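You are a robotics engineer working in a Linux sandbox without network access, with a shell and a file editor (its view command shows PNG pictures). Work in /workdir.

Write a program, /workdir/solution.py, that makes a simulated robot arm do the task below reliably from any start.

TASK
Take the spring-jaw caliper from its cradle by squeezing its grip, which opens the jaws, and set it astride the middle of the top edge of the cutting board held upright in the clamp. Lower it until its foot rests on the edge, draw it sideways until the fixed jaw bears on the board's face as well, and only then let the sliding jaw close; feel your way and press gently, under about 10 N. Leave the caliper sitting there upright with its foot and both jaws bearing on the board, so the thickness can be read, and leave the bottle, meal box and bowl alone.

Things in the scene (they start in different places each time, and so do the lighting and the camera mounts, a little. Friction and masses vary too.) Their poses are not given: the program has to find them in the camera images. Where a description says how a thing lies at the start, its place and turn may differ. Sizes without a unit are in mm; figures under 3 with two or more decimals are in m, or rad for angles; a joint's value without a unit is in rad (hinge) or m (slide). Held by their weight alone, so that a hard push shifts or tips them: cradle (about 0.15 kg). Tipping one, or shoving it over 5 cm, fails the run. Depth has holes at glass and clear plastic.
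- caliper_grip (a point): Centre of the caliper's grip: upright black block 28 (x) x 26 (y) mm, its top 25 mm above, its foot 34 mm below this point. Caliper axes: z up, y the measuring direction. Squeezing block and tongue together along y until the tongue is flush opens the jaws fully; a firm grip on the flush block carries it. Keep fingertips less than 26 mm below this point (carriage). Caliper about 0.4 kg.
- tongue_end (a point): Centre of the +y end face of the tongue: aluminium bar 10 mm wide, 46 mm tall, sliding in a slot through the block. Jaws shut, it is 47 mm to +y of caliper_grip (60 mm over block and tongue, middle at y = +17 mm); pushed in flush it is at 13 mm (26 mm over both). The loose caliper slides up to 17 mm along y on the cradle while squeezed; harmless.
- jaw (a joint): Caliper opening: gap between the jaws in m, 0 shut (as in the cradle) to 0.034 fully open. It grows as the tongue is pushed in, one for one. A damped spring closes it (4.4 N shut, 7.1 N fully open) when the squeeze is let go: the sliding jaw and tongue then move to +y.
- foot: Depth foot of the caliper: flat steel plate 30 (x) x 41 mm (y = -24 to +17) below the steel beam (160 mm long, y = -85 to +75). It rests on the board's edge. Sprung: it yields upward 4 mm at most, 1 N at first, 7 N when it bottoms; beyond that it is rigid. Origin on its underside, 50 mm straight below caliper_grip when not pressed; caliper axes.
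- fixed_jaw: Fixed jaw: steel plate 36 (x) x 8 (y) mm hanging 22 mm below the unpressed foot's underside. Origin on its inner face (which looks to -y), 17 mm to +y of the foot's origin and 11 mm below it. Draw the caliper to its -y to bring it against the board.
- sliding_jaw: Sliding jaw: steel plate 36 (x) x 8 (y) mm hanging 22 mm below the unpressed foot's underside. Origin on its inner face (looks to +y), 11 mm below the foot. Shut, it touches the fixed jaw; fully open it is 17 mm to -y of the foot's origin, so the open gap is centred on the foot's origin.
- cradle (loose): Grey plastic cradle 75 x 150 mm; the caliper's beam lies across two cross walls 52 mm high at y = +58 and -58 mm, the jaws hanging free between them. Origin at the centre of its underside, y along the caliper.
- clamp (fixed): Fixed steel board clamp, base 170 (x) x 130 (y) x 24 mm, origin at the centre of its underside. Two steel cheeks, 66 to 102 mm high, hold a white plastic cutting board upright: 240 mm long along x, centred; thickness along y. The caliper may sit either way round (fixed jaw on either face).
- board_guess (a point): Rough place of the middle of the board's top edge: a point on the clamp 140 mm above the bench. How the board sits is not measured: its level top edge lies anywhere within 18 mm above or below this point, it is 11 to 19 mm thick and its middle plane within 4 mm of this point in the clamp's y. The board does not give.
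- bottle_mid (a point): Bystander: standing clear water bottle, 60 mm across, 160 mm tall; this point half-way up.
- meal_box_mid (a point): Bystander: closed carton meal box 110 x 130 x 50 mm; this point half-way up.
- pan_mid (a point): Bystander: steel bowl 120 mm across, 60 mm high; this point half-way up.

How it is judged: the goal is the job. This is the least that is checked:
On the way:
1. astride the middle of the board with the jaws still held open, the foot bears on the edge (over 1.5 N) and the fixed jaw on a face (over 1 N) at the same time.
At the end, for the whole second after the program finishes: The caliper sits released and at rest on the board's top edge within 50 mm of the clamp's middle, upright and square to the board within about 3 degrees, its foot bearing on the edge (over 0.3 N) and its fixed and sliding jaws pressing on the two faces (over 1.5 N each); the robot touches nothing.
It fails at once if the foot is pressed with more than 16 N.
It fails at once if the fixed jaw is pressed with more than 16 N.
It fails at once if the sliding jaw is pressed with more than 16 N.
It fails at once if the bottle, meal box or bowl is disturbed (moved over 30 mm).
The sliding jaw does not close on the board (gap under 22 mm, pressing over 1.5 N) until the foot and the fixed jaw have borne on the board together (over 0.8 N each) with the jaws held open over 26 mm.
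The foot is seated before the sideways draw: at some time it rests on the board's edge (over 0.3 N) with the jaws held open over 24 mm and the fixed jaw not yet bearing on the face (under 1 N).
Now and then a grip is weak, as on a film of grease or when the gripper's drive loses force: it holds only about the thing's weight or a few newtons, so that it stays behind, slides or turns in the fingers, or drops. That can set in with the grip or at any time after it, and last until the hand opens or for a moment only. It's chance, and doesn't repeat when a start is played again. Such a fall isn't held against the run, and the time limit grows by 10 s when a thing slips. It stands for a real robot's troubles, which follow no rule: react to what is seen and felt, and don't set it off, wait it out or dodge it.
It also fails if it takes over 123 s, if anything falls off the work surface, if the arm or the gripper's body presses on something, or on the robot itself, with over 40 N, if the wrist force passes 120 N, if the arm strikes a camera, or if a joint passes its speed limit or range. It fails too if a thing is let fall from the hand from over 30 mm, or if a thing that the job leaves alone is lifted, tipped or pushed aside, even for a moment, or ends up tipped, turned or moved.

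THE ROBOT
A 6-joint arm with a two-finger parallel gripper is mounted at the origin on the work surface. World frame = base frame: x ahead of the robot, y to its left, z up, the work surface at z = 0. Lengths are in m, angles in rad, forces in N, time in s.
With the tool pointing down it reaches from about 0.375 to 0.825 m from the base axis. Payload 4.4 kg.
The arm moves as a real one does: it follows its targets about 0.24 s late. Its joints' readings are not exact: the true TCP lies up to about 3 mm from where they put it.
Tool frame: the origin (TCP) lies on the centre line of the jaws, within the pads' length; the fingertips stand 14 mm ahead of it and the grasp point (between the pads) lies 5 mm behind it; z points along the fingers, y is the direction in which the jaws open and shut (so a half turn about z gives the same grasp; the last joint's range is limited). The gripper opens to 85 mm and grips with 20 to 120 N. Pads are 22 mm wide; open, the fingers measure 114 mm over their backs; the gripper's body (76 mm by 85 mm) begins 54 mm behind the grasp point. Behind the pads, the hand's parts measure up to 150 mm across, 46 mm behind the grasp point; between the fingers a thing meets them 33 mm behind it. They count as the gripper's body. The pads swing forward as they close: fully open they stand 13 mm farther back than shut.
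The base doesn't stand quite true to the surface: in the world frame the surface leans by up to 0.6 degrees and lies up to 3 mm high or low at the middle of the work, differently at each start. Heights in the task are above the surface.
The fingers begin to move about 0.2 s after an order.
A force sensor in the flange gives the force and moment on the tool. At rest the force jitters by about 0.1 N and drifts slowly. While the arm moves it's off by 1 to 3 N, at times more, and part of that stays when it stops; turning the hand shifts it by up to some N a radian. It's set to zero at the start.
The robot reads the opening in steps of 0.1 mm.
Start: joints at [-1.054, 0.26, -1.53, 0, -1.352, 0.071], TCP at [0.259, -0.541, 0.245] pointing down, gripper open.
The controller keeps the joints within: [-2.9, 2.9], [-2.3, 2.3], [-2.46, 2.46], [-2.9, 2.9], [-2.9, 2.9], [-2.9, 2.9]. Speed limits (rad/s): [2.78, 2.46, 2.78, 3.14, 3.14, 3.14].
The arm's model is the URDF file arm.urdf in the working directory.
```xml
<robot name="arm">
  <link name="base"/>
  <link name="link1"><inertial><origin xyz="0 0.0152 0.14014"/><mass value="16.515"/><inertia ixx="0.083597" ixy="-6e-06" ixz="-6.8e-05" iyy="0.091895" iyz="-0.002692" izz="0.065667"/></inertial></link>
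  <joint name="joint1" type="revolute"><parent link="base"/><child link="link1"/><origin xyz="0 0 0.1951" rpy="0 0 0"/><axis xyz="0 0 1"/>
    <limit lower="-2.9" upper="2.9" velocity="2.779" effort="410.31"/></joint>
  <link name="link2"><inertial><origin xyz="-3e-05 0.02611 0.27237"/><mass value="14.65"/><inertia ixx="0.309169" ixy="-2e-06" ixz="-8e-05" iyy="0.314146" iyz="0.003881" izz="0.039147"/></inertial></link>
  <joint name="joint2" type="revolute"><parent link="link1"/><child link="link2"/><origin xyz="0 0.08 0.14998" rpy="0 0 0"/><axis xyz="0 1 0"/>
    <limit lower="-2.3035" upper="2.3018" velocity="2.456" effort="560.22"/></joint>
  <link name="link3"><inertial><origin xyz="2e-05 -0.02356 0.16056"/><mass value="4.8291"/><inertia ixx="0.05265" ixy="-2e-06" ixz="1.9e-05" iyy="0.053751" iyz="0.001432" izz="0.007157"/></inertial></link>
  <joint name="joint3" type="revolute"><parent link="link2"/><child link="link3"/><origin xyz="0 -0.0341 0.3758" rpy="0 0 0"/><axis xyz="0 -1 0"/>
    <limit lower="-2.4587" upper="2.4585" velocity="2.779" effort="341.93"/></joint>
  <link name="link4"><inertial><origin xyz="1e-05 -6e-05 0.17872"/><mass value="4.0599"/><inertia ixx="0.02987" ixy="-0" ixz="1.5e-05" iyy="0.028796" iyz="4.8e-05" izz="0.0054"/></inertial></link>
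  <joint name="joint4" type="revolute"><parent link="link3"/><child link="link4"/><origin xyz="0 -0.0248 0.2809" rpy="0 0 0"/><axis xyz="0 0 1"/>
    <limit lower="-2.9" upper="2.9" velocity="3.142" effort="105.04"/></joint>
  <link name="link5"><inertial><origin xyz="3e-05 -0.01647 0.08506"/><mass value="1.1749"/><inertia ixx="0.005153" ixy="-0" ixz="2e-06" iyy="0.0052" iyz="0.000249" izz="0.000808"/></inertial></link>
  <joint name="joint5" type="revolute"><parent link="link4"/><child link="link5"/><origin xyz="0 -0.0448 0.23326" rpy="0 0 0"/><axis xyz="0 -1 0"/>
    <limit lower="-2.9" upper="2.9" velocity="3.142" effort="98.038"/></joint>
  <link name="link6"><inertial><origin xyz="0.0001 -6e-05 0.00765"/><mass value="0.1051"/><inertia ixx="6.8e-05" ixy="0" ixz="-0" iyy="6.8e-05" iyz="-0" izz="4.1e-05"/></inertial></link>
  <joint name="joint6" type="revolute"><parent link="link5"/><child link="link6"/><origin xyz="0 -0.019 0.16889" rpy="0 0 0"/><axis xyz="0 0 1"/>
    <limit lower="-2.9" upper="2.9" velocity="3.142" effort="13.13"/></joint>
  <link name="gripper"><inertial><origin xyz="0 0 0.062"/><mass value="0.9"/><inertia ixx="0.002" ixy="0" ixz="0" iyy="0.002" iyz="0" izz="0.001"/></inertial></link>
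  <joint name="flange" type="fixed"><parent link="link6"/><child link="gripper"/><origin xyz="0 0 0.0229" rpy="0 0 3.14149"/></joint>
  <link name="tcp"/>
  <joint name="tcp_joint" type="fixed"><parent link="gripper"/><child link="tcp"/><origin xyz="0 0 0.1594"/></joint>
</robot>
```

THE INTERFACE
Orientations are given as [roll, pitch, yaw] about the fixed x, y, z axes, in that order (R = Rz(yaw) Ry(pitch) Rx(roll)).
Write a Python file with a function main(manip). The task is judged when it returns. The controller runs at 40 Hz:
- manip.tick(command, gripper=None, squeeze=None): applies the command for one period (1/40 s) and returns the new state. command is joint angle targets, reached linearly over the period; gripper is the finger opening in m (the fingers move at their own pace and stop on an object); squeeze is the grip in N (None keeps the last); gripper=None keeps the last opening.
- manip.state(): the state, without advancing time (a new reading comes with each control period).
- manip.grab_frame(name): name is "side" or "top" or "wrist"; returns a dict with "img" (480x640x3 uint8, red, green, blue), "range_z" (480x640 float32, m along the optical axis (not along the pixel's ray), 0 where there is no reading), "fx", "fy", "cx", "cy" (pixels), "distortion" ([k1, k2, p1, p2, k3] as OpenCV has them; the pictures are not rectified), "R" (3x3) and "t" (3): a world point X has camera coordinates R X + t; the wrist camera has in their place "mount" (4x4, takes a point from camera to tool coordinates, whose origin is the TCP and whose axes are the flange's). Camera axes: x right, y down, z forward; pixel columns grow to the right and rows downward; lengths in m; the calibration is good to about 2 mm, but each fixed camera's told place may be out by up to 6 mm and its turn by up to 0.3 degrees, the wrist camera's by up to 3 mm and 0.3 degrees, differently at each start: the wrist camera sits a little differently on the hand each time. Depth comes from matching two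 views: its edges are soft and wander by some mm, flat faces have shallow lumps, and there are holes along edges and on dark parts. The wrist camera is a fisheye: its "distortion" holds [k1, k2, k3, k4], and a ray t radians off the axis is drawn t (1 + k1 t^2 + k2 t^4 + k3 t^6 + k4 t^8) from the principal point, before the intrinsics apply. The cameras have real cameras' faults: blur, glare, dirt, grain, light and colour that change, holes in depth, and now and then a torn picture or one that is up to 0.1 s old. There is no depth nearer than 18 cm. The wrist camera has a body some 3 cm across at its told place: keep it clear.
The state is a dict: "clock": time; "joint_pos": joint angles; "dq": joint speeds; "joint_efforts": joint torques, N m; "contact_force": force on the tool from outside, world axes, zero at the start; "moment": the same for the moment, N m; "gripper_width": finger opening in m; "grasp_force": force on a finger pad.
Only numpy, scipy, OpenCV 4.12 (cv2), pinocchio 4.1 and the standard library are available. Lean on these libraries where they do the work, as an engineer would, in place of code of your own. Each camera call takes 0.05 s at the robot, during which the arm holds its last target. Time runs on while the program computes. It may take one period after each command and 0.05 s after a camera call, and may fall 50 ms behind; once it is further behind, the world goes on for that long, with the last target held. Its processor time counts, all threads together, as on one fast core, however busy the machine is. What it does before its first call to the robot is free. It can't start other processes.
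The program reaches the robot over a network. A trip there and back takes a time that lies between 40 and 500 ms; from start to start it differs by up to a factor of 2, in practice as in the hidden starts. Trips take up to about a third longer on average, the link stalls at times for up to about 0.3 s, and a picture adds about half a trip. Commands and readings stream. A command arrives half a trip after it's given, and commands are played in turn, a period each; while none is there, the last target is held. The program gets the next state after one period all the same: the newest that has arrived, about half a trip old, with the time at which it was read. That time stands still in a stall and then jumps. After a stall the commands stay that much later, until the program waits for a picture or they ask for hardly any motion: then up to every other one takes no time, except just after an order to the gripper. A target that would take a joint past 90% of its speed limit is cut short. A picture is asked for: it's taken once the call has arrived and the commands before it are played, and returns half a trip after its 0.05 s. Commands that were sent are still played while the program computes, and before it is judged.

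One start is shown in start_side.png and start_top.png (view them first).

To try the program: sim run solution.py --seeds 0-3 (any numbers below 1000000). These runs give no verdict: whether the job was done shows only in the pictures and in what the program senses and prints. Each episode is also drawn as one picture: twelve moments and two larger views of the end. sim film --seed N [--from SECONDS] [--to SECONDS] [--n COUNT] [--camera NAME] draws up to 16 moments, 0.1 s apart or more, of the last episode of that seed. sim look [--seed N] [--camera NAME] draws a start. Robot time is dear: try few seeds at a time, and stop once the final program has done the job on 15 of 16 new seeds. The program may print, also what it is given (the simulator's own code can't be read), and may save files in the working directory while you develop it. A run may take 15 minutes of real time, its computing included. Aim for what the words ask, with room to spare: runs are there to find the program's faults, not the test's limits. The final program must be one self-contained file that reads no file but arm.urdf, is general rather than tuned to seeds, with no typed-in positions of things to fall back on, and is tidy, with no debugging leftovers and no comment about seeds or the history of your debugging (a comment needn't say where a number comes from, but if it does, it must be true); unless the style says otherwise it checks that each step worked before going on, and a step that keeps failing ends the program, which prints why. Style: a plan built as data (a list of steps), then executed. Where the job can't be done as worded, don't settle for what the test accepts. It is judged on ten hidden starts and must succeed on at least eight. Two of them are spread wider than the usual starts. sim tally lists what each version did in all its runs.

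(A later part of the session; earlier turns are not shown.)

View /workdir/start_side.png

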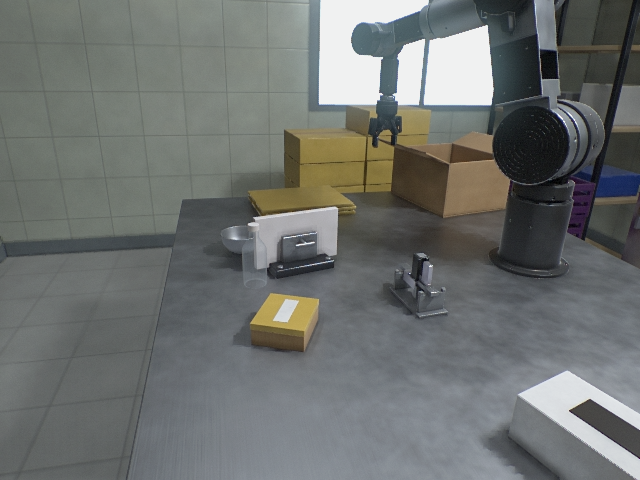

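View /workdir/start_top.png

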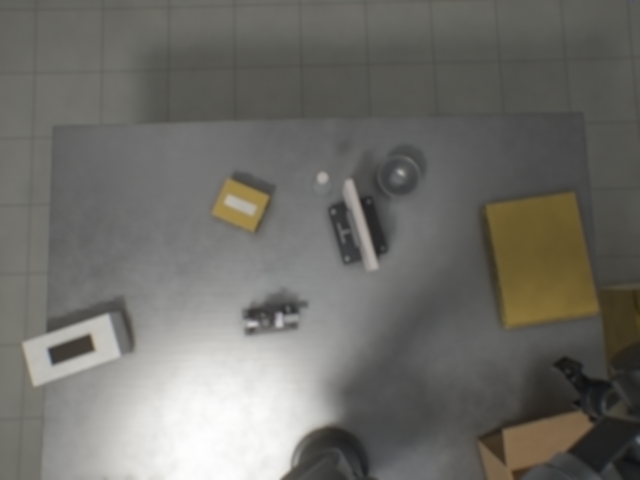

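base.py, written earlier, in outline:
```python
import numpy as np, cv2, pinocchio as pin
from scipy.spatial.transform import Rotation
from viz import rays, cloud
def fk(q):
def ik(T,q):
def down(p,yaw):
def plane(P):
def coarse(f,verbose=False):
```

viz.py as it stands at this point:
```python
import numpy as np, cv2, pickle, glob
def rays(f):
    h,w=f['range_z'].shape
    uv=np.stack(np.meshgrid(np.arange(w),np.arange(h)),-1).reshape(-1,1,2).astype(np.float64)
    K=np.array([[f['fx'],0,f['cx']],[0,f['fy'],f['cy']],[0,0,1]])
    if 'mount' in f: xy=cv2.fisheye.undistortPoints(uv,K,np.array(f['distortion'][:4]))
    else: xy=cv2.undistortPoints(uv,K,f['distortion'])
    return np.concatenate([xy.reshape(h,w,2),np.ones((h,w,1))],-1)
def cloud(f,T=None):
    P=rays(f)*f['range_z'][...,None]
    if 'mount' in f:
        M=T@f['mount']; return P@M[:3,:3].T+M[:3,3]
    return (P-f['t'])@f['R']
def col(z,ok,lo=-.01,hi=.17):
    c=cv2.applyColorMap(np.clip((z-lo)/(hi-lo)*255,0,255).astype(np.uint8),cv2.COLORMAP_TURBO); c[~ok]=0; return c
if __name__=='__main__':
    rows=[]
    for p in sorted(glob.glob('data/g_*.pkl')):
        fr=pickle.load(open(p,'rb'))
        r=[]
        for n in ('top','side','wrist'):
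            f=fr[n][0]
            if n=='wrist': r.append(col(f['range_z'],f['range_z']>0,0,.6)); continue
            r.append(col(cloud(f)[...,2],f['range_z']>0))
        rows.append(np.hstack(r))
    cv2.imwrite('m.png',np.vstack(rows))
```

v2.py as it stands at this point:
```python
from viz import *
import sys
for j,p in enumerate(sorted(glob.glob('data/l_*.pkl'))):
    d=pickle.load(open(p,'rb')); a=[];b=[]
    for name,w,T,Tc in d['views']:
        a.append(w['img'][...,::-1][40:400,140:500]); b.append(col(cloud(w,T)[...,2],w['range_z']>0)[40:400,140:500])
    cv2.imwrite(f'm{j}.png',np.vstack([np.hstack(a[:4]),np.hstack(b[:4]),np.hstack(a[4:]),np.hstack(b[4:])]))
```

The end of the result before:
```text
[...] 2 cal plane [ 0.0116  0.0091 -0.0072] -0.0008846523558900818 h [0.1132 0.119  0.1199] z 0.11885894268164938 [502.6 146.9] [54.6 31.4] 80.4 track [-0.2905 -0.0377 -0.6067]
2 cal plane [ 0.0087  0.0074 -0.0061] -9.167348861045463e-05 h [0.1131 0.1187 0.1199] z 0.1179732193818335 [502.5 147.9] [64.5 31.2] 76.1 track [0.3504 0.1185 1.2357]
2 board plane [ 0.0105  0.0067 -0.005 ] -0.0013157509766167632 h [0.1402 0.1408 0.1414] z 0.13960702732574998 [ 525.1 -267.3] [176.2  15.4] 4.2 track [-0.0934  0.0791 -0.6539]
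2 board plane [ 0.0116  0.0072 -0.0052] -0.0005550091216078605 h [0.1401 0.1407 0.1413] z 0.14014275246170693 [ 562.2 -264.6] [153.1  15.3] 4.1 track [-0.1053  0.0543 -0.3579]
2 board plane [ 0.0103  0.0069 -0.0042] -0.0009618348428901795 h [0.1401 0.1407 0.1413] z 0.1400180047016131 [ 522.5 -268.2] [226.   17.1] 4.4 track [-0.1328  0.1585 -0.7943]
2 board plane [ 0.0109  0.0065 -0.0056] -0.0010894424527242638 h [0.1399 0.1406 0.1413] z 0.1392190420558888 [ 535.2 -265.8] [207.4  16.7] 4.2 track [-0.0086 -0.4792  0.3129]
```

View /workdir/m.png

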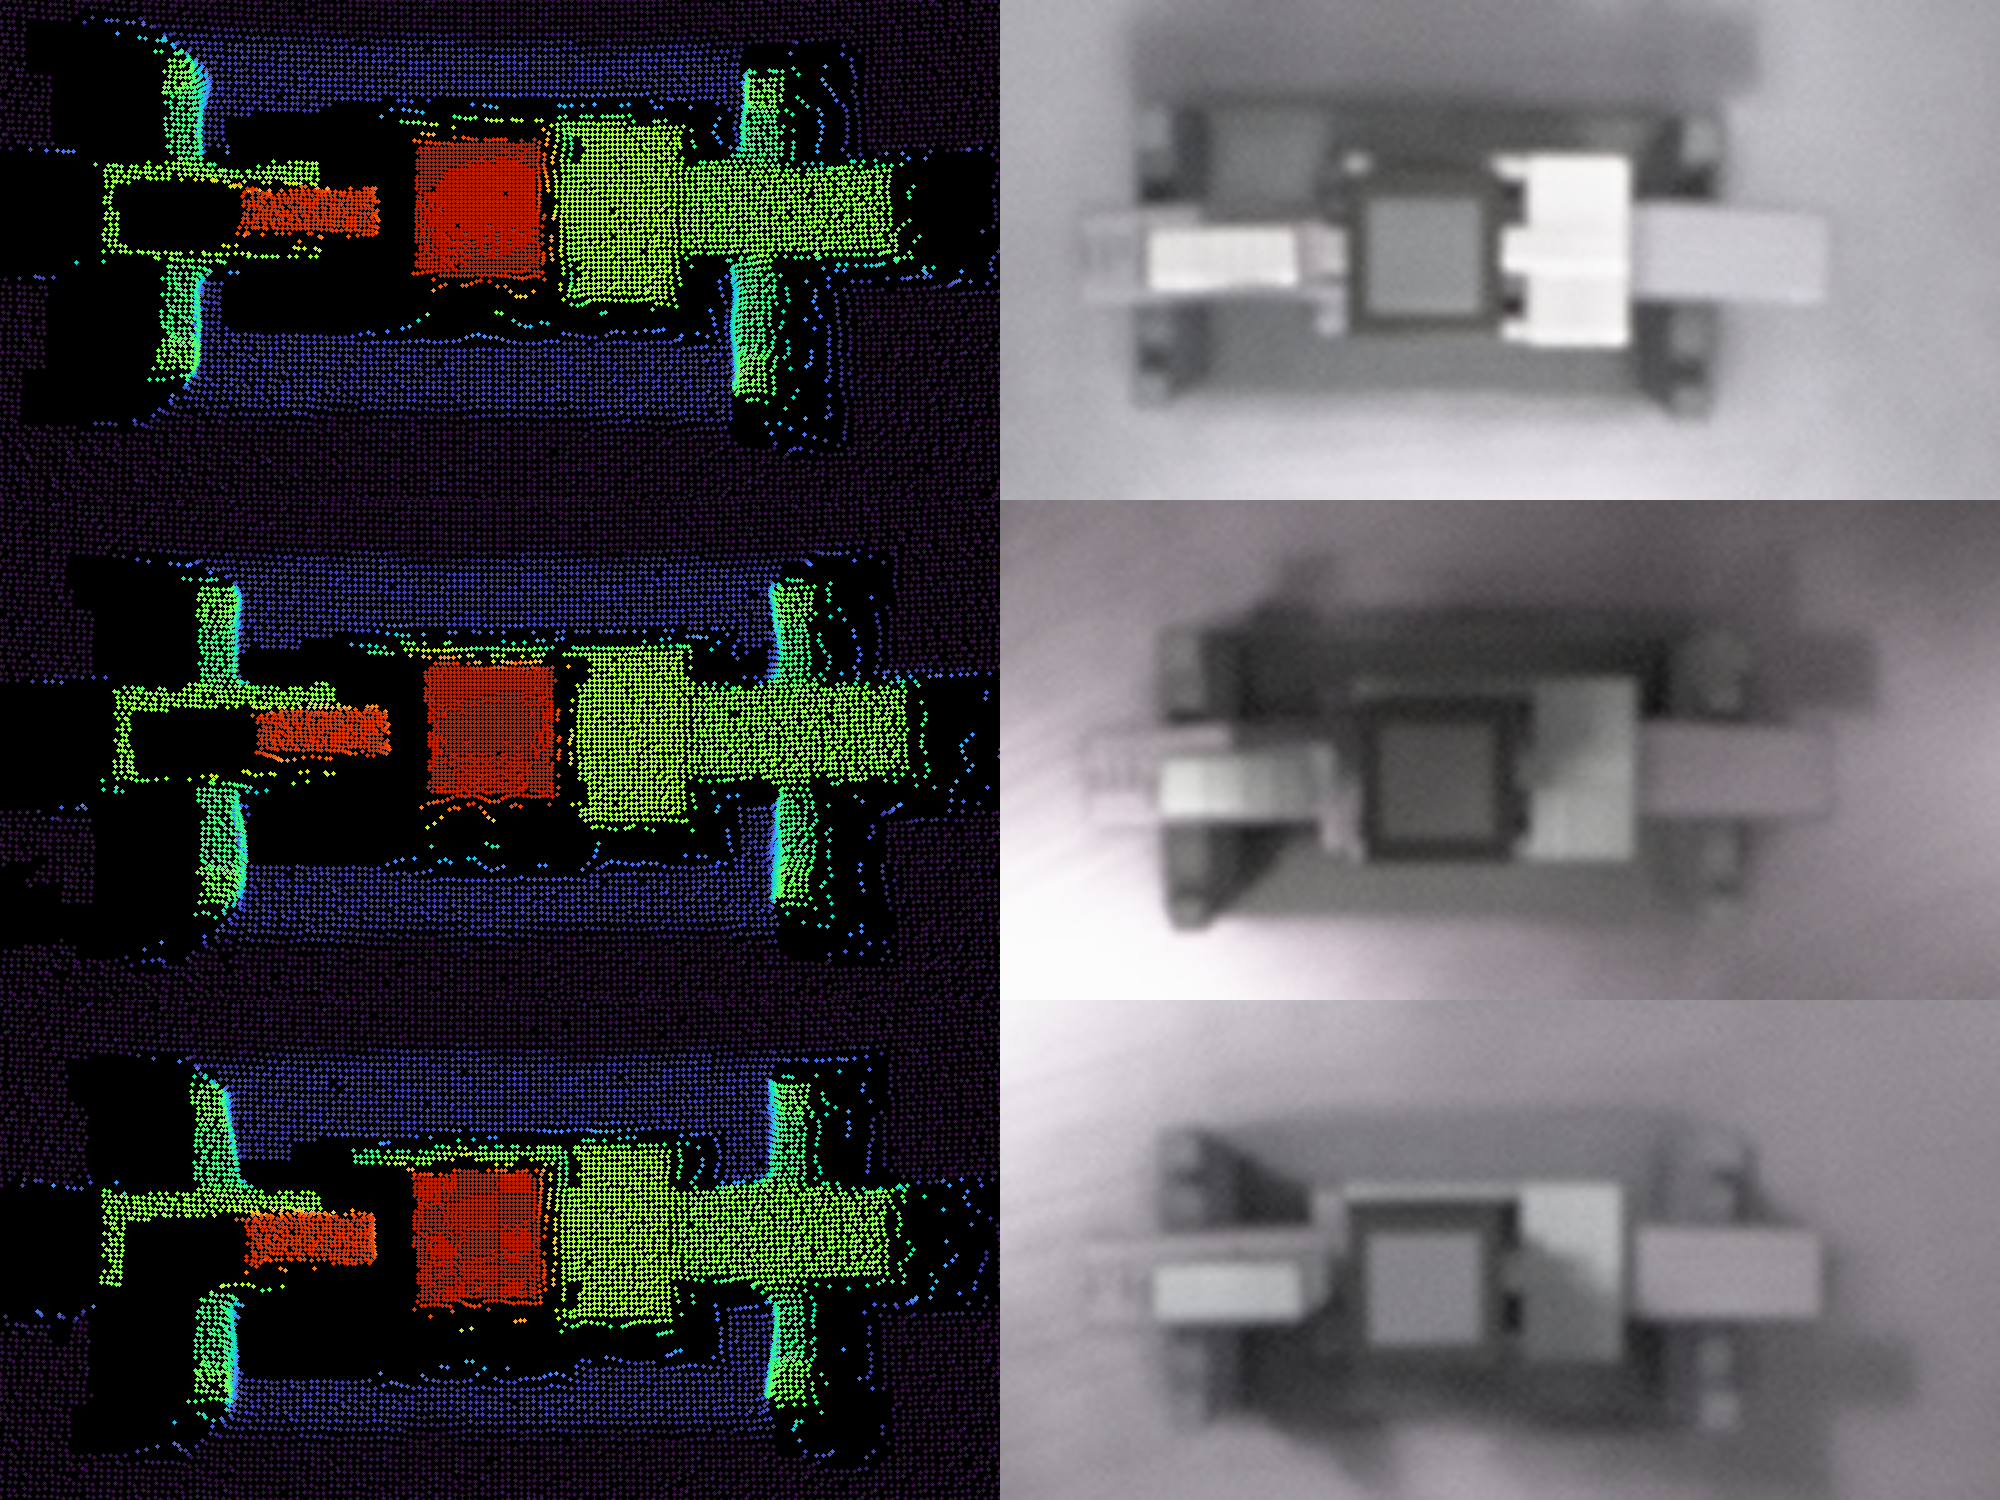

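```bash
cd /workdir; cat > plot.py <<'E'
import numpy as np, cv2
def plot(panels,path='m.png',W=1700,H=230):
    ims=[]; C=[(0,0,220),(0,160,0),(220,0,0),(0,0,0),(200,0,200),(0,150,200)]
    t0=min(p[1].min() for p in panels); t1=max(p[1].max() for p in panels)
    for name,t,Y in panels:
        Y=np.asarray(Y,float).reshape(len(t),-1); im=np.full((H,W,3),255,np.uint8)
        lo,hi=np.nanmin(Y),np.nanmax(Y); d=max(hi-lo,1e-6); lo-=.05*d; hi+=.05*d
        X=lambda t:(60+(t-t0)/(t1-t0)*(W-70)); V=lambda y:H-(y-lo)/(hi-lo)*H
        def step(r,n):
            s=10**np.floor(np.log10(r/n)); return [m*s for m in (1,2,5,10) if m*s>=r/n][0]
        s=step(hi-lo,9)
        for y in np.arange(np.ceil(lo/s)*s,hi,s): cv2.line(im,(60,int(V(y))),(W,int(V(y))),(220,)*3); cv2.putText(im,f'{y:.4g}',(2,int(V(y))+4),0,.4,(0,0,0))
        s=step(t1-t0,30)
        for x in np.arange(np.ceil(t0/s)*s,t1,s): cv2.line(im,(int(X(x)),0),(int(X(x)),H),(220,)*3); cv2.putText(im,f'{x:.4g}',(int(X(x)),H-4),0,.4,(0,0,0))
        for j in range(Y.shape[1]): cv2.polylines(im,[np.c_[X(t),V(Y[:,j])].astype(np.int32)],False,C[j%6],1,cv2.LINE_AA)
        cv2.putText(im,name,(70,15),0,.55,(0,0,0)); im[-1]=0; ims.append(im)
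    cv2.imwrite(path,np.vstack(ims))
E
cat > v4.py <<'E'
from base import *
from viz import *
from plot import plot
d=pickle.load(open(sorted(glob.glob('data/l_*.pkl'))[0],'rb'))['log']
t=np.array([s['clock'] for q,s in d]); c=np.array([fk(q)[:3,3] for q,s in d]); m=np.array([fk(s['joint_pos'])[:3,3] for q,s in d])
plot([('pos',t,np.c_[c,m]),('err',t,np.clip((m-c)*1e3,-3,3)),('F',t,[s['contact_force'] for q,s in d]),('M',t,[s['moment'] for q,s in d]),('dt',t[1:],np.clip(np.diff(t),0,.3))])
E
python v4.py
```

View /workdir/m.png

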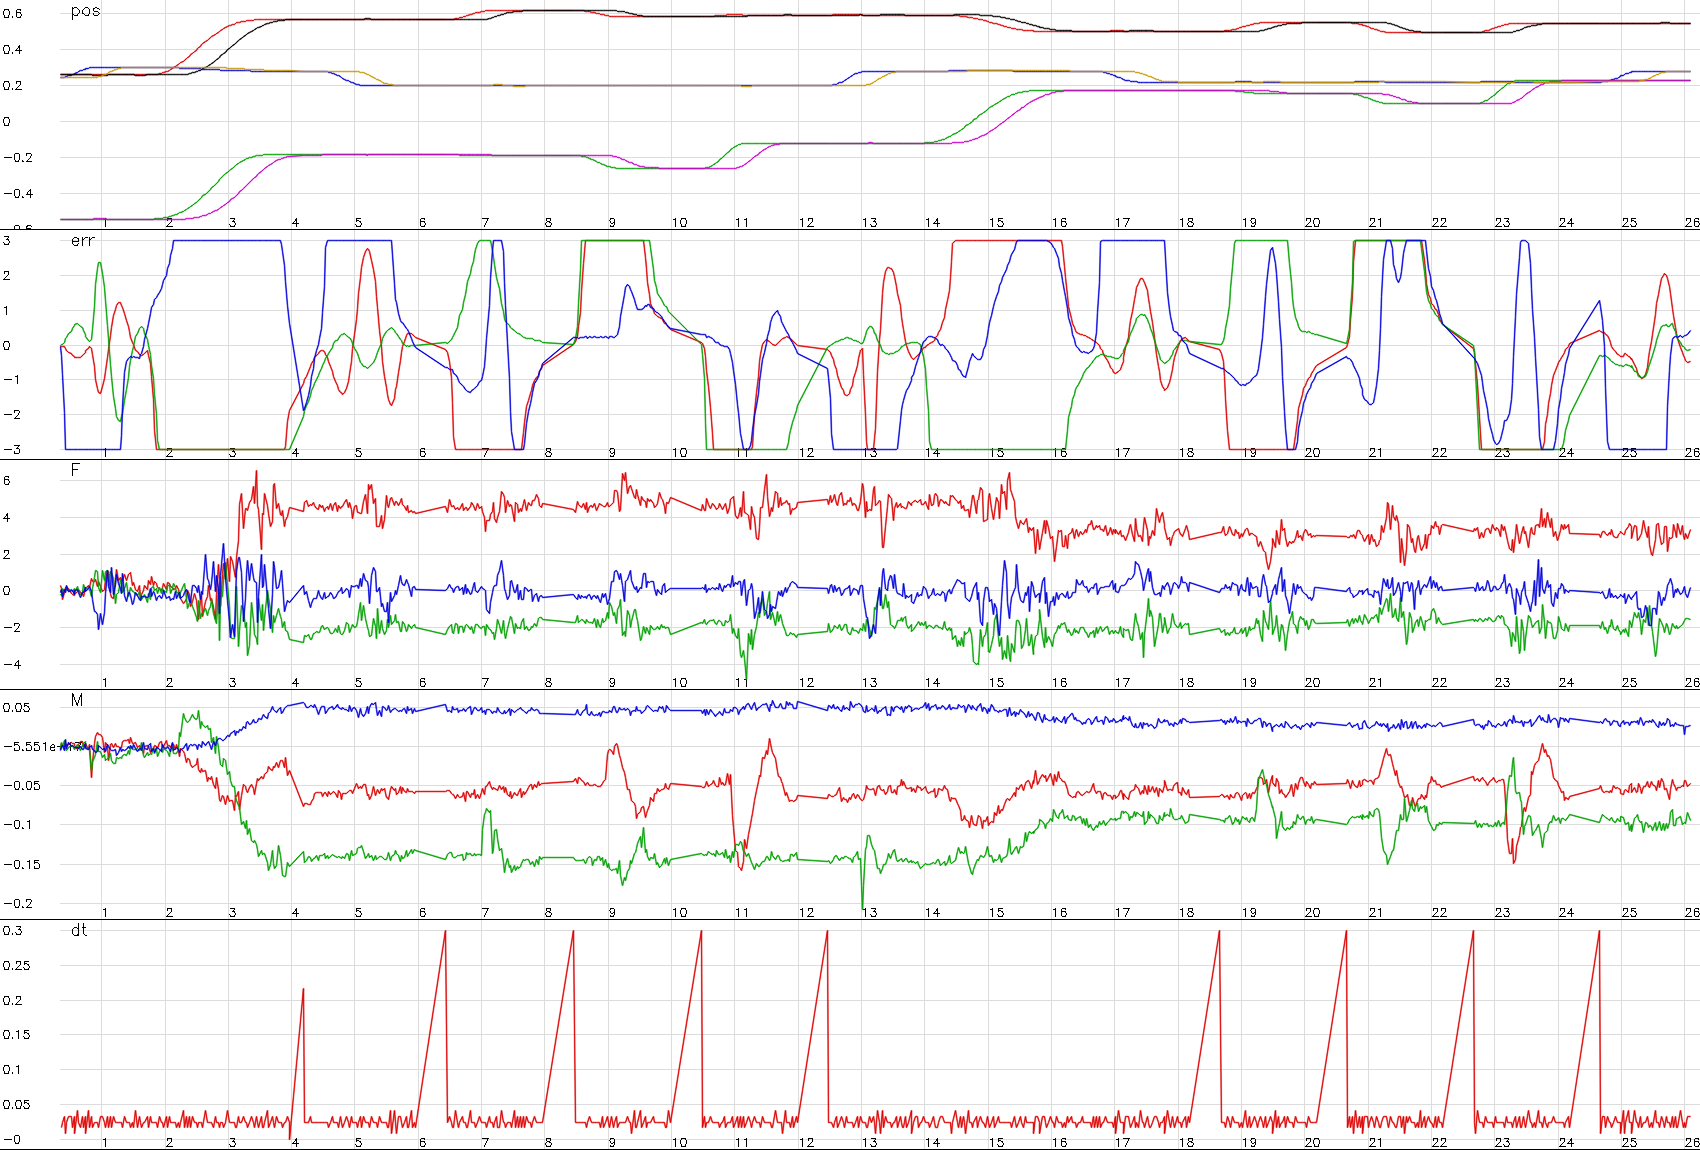

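```bash
cd /workdir; cat > solution.py <<'E'
"""Set a spring-jaw caliper astride a clamped cutting board."""
from collections import deque, namedtuple

import cv2
import numpy as np
import pinocchio as pin
from scipy.spatial.transform import Rotation

DT = 1 / 40
OPEN = 0.085
SQUEEZE = 70.0
FLUSH = 0.026
FULL_GAP = 0.034
BLOCK_TOP = 0.025
FOOT_DROP = 0.050
JAW_LENGTH = 0.022
GRASP_DEPTH = 0.004
BOARD_LENGTH = 0.240
TRAVEL_Z = 0.30

MODEL = pin.buildModelFromUrdf("arm.urdf")
DATA = MODEL.createData()
TCP = MODEL.getFrameId("tcp")


class StepFailed(Exception):
    pass


def require(ok, why):
    if not ok:
        raise StepFailed(why)


def fk(q):
    pin.framesForwardKinematics(MODEL, DATA, np.asarray(q, float))
    return DATA.oMf[TCP].homogeneous.copy()


def ik(pose, seed):
    q, goal = np.array(seed, float), pin.SE3(pose)
    for _ in range(50):
        error = pin.log6(pin.SE3(fk(q)).actInv(goal)).vector
        if np.linalg.norm(error) < 1e-7:
            return q
        step = np.linalg.lstsq(pin.computeFrameJacobian(MODEL, DATA, q, TCP), error, rcond=1e-4)[0]
        q += step * min(1.0, 0.3 / np.abs(step).max())
    raise StepFailed("out of reach")


def frame(origin, y, z):
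    z = np.asarray(z, float) / np.linalg.norm(z)
    x = np.cross(y, z)
    x /= np.linalg.norm(x)
    pose = np.eye(4)
    pose[:3] = np.c_[x, np.cross(z, x), z, origin]
    return pose


def shifted(pose, x=0.0, y=0.0, z=0.0):
    out = pose.copy()
    out[:3, 3] += pose[:3, :3] @ [x, y, z]
    return out


def local(pose, points):
    return (points - pose[:3, 3]) @ pose[:3, :3]


def hand_on(pose):
    hand = frame(pose[:3, 3], pose[:3, 1], -pose[:3, 2])
    if hand[:2, 0] @ pose[:2, 3] < 0:
        hand[:3, :2] *= -1
    return hand


def pad_retreat(width):
    return 0.057 - np.sqrt(0.057 ** 2 - (width / 2 - 0.006) ** 2)


class Arm:
    def __init__(self, manip):
        self.manip = manip
        self.state = manip.state()
        self.q = np.array(self.state["joint_pos"], float)
        self.pose = fk(self.q)
        self.recent = deque([self.state], maxlen=40)

    def tick(self, pose=None, gripper=None):
        if pose is not None:
            self.q, self.pose = ik(pose, self.q), pose
        self.state = self.manip.tick(self.q, gripper=gripper, squeeze=None if gripper is None else SQUEEZE)
        if self.state["clock"] > self.recent[-1]["clock"]:
            self.recent.append(self.state)

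    def wait(self, seconds):
        for _ in range(round(seconds / DT)):
            self.tick()

    def settle(self, tolerance=0.0007):
        for _ in range(120):
            self.tick()
            if (np.linalg.norm(self.actual()[:3, 3] - self.pose[:3, 3]) < tolerance
                    and np.abs(self.state["dq"]).max() < 0.015):
                return

    def actual(self):
        return fk(self.state["joint_pos"])

    def wrench(self, samples=8):
        return np.mean([np.r_[s["contact_force"], s["moment"]] for s in list(self.recent)[-samples:]], axis=0)

    def move(self, goal, speed=0.25):
        start = self.pose
        shift = goal[:3, 3] - start[:3, 3]
        turn = Rotation.from_matrix(goal[:3, :3] @ start[:3, :3].T).as_rotvec()
        ticks = int(max(np.linalg.norm(shift) / speed, np.linalg.norm(turn) / 0.8, 0.6) / DT)
        for u in np.arange(1, ticks + 1) / ticks:
            s = u ** 3 * (10 - 15 * u + 6 * u * u)
            pose = np.eye(4)
            pose[:3, :3] = Rotation.from_rotvec(s * turn).as_matrix() @ start[:3, :3]
            pose[:3, 3] = start[:3, 3] + s * shift
            self.tick(pose)

    def look(self, name):
        picture = self.manip.grab_frame(name)
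        self.tick()
        return picture


RAYS = {}


def point_cloud(picture, hand=None):
    depth = picture["range_z"]
    key = (picture["fx"], picture["fy"])
    if key not in RAYS:
        camera = np.array([[picture["fx"], 0, picture["cx"]], [0, picture["fy"], picture["cy"]], [0, 0, 1]])
        pixels = np.indices(depth.shape[::-1], float).T.reshape(-1, 1, 2)
        undistort = cv2.fisheye.undistortPoints if "mount" in picture else cv2.undistortPoints
        flat = undistort(pixels, camera, np.asarray(picture["distortion"], float)).reshape(*depth.shape, 2)
        RAYS[key] = np.dstack([flat, np.ones(depth.shape)])
    points = RAYS[key][depth > 0] * depth[depth > 0, None]
    if "mount" in picture:
        return local(np.linalg.inv(hand @ picture["mount"]), points)
    return (points - picture["t"]) @ picture["R"]


def fit_bench(points):
    low = points[np.abs(points[:, 2]) < 0.04][::5]
    require(len(low) > 300, "the bench is not in view")
    design = np.c_[low[:, :2], np.ones(len(low))]
    residual = low[:, 2] - np.median(low[:, 2])
    for band in (0.015, 0.008, 0.005, 0.004):
        keep = np.abs(residual) < band
        plane = np.linalg.lstsq(design[keep], low[keep, 2], rcond=None)[0]
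        residual = low[:, 2] - design @ plane
    return frame([0, 0, plane[2]], [0, 1, 0], [-plane[0], -plane[1], 1])


def clusters(points, cell, least):
    if len(points) < least:
        return []
    index = ((points[:, :2] - points[:, :2].min(axis=0)) / cell).astype(int)
    grid = np.zeros(index.max(axis=0) + 1, np.uint8)
    grid[tuple(index.T)] = 1
    labels = cv2.connectedComponents(grid)[1][tuple(index.T)]
    counts = np.bincount(labels)
    return [points[labels == i] for i in np.argsort(-counts) if counts[i] >= least]


def outline(points):
    mean = points.mean(axis=0)
    along = np.r_[np.linalg.eigh(np.cov(points[:, :2].T))[1][:, 1], 0]
    pose = frame(mean, along, [0, 0, 1])
    low, high = np.percentile(local(pose, points)[:, :2], [1, 99], axis=0)
    return shifted(pose, *(low + high) / 2), (high - low) / 0.98


def survey(picture):
    points = point_cloud(picture)
    reach = np.hypot(points[:, 0], points[:, 1])
    points = points[(reach > 0.25) & (reach < 0.95) & (points[:, 0] > 0.1)]
    points = local(fit_bench(points), points)
    found = {}
    for blob in clusters(points[(points[:, 2] > 0.04) & (points[:, 2] < 0.2)], 0.005, 150):
        top = np.percentile(blob[:, 2], 97)
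        body, (width, length) = outline(blob)
        crest, (crest_width, crest_length) = outline(blob[blob[:, 2] > top - 0.025])
        if 0.105 < top < 0.175 and abs(crest_length - BOARD_LENGTH) < 0.04 and crest_width < 0.04:
            crest[2, 3] = top
            found["board"] = frame(crest[:3, 3], crest[:3, 0], [0, 0, 1])
        elif 0.095 < top < 0.14 and 0.12 < length < 0.19 and width < 0.085 and crest_length < 0.09:
            body[2, 3] = top
            found["caliper"] = body
    return found


def fit_board(points, rough):
    points = points[np.linalg.norm(points[:, :2] - rough[:2, 3], axis=1) < 0.22]
    bench = fit_bench(points)
    near = local(rough, points)
    points = local(bench, points[(np.abs(near[:, 0]) < 0.15) & (np.abs(near[:, 1]) < 0.03) & (np.abs(near[:, 2]) < 0.025)])
    require(len(points) > 800, "the board's edge is not in view")
    top = np.median(points[:, 2])
    edge = points[np.abs(points[:, 2] - top) < 0.0025]
    pose, (thickness, length) = outline(edge)
    require(abs(length - BOARD_LENGTH) < 0.03 and 0.009 < thickness < 0.022, f"edge {length} {thickness}")
    print("board", length, thickness, top)
    return bench @ frame(pose[:3, 3], pose[:3, 0], [0, 0, 1]), thickness


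def fit_caliper(points, rough):
    points = points[np.linalg.norm(points[:, :2] - rough[:2, 3], axis=1) < 0.2]
    bench = fit_bench(points)
    points = local(bench, points[np.linalg.norm(points[:, :2] - rough[:2, 3], axis=1) < 0.11])
    tall = points[(points[:, 2] > 0.105) & (points[:, 2] < 0.13)]
    require(len(tall) > 400, "no grip")
    top = np.median(tall[:, 2])
    block = clusters(tall[np.abs(tall[:, 2] - top) < 0.0025], 0.002, 300)[0]
    centre = block.mean(axis=0)
    rest = tall[(np.abs(tall[:, 2] - top + 0.006) < 0.003) & (np.linalg.norm(tall[:, :2] - centre[:2], axis=1) > 0.02)]
    tongue = clusters(rest, 0.002, 60)[0]
    pose = frame(centre, tongue.mean(axis=0) - centre, [0, 0, 1])
    near = local(pose, points)
    beam = near[(np.abs(near[:, 2] + 0.058) < 0.004) & (np.abs(near[:, 0]) < 0.015) & (np.abs(near[:, 1]) > 0.04)]
    print("caliper", top, len(block), len(tongue), local(pose, tongue).mean(0), beam[beam[:,1]<0].mean(0))
    return bench @ shifted(pose, z=-BLOCK_TOP)


def view_pose(hand, back, height):
    return shifted(hand, x=-0.064 - back, y=-0.023, z=0.129 - height)


def travel(arm, goal, height=TRAVEL_Z):
    for pose in (arm.pose, goal):
        via = pose.copy()
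        via[2, 3] = max(height, pose[2, 3])
        arm.move(via)
    arm.move(goal)
    arm.settle()


def main(manip):
    arm = Arm(manip)
    found = survey(arm.look("top"))
    travel(arm, view_pose(hand_on(found["board"]), 0.04, 0.24), 0.27)
    board, thickness = fit_board(point_cloud(arm.look("wrist"), arm.actual()), found["board"])
    travel(arm, view_pose(hand_on(found["caliper"]), -0.01, 0.21), 0.24)
    caliper = fit_caliper(point_cloud(arm.look("wrist"), arm.actual()), found["caliper"])
    grasp = hand_on(shifted(caliper, y=0.017, z=-GRASP_DEPTH))
    side = np.sign(grasp[:3, 1] @ caliper[:3, 1])
    arm.move(shifted(grasp, z=-0.06))
    arm.move(grasp, 0.05)
    arm.settle()
    print("close", arm.state["clock"])
    for width in np.arange(OPEN, 0.015, -0.035 * DT):
        arm.tick(gripper=width)
    arm.tick(gripper=0.0)
    arm.wait(1.0)
    print(arm.state)
    arm.look("wrist")
    arm.move(shifted(grasp, z=-0.015), 0.03)
    arm.settle()
    arm.wait(0.5)
    arm.look("wrist")
    seat = hand_on(shifted(board, z=FOOT_DROP - GRASP_DEPTH))
    travel(arm, shifted(seat, z=-0.04), seat[2, 3] + 0.06)
    arm.wait(0.5)
    arm.look("wrist")
    arm.look("side")
    arm.move(shifted(seat, z=-0.006), 0.015)
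    arm.settle()
    arm.wait(0.5)
    zero = arm.wrench(16)
    print("lower", arm.state["clock"])
    for _ in range(400):
        arm.tick(shifted(arm.pose, z=0.0015 * DT))
        if (arm.wrench(4) - zero)[2] > 2.5:
            break
    arm.wait(1.5)
    print("foot", local(seat, arm.actual()[:3, 3]), arm.wrench() - zero, arm.state["clock"])
    for _ in range(800):
        arm.tick(shifted(arm.pose, y=-side * 0.001 * DT))
        if side * (arm.wrench(4) - zero)[:3] @ seat[:3, 1] > 3:
            break
    arm.wait(1.5)
    print("jaw", local(seat, arm.actual()[:3, 3]), arm.wrench() - zero, arm.state["clock"])
    arm.look("wrist")
    start = arm.pose
    arm.tick(gripper=0.022)
    arm.wait(1)
    end = FLUSH + FULL_GAP - thickness
    for width in np.arange(0.022, end + 0.012, 0.005 * DT):
        w = np.clip(width, FLUSH, end)
        arm.tick(shifted(start, y=side * (w - FLUSH) / 2, z=pad_retreat(w) - pad_retreat(FLUSH)), gripper=width)
    arm.tick(gripper=OPEN)
    arm.wait(1)
    arm.look("wrist")
    arm.move(shifted(arm.pose, z=-0.06), 0.05)
    arm.move(view_pose(hand_on(shifted(board, z=0.075)), -0.01, 0.21))
    arm.settle()
    arm.look("wrist")
    arm.look("side")
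E
cat > harness.py <<'E'

import pickle as _pk, time as _tm, builtins as _bi
_main=main
class _Rec:
    def __init__(s,m): s.m=m; s.log=[]; s.frames=[]; s.g=np.nan
    def state(s): return s.m.state()
    def tick(s,q,gripper=None,squeeze=None):
        st=s.m.tick(q,gripper=gripper,squeeze=squeeze)
        if gripper is not None: s.g=gripper
        s.log.append((np.array(q),s.g,st)); return st
    def grab_frame(s,n):
        f=s.m.grab_frame(n); s.frames.append((n,f,s.m.state())); return f
def main(manip):
    np.set_printoptions(precision=4,suppress=True,linewidth=170)
    r=_Rec(manip); name=f'data/r_{_tm.time_ns()}.pkl'; print('LOG',name)
    try: _main(r)
    finally: _pk.dump((r.log,r.frames),open(name,'wb'))
E
cat > go.sh <<'E'
#!/bin/bash
cat solution.py $2 harness.py > dev.py; sim run dev.py --seeds $1
E
chmod +x go.sh; ./go.sh 0-1
```

```text
seed 0: ran (63.31 s, 0.11 s of it while the program computed)
  peaks (forces smoothed over 0.04 s; joint_speed as a share of its limit): {'wrist_N': 95.34, 'joint_speed': 0.41}
  printed:
    LOG data/r_1799221074151308160.pkl
    board 0.23524867374505626 0.010263127318328968 0.12194132155324985
    caliper 0.1187858540448172 949 306 [ 0.      0.0331 -0.0065] [-0.0016 -0.0618 -0.0575]
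    close 13.5917
    {'clock': 16.625, 'joint_pos': array([-0.2835,  0.3474, -1.7356,  0.0141, -1.0627, -0.4326]), 'dq': array([-0.0001, -0.001 , -0.0001, -0.0009,  0.0002,  0.0009]), 'joint_efforts': array([  9.9054, -24.0855,   5.1326,   3.4068,   6.4568,  -0.6951]), 'contact_force': array([-17.6971,  17.3762,  92.3642]), 'moment': array([ 3.3454,  1.4653, -0.0945]), 'grasp_force': 64.6033756993711, 'gripper_width': 0.02544}
    lower 28.3083
    foot [-0.      0.0006  0.0009] [ 1.034   0.583   4.881   0.135  -0.1866 -0.0049] 34.0833
    jaw [0.0001 0.0108 0.0005] [ 2.0242  6.5525  5.4696  1.5605 -0.4577  0.1067] 46.9583
seed 1: ran (63.57 s, 0.06 s of it while the program computed)
  peaks (forces smoothed over 0.04 s; joint_speed as a share of its limit): {'wrist_N': 49.53, 'joint_speed': 0.48}
  printed:
    LOG data/r_1799221074177116168.pkl
    board 0.23381320958784654 0.016188047925092475 0.14118511210799967
    caliper 0.1188694463673345 994 285 [ 0.      0.0331 -0.0065] [ 0.0002 -0.0611 -0.0575]
    close 12.0667
    {'clock': 15.0917, 'joint_pos': array([ 0.6298,  0.5065, -1.5272,  0.0094, -1.1131,  0.9615]), 'dq': array([-0.0009,  0.0021,  0.0006, -0.0002,  0.0008, -0.0007]), 'joint_efforts': array([-12.9266, -37.7127,   6.57  ,   5.4704,   4.3101,  -0.6983]), 'contact_force': array([ 2.5878, 15.5315, 48.4712]), 'moment': array([1.7807, 0.1609, 0.079 ]), 'grasp_force': 65.85168790072203, 'gripper_width': 0.025334}
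    lower 26.6667
    foot [ 0.0002 -0.0002  0.0018] [ 0.52   -0.3104  3.8897 -0.1216 -0.163   0.0111] 33.3333
    jaw [-0.0001  0.0121  0.0022] [-1.4909  7.2195  5.9083  1.6679  0.3898 -0.0496] 47.4417
seed 0 drawn, picture: /workdir/pics/film_8_0.png
seed 1 drawn, picture: /workdir/pics/film_8_1.png
2 run
```

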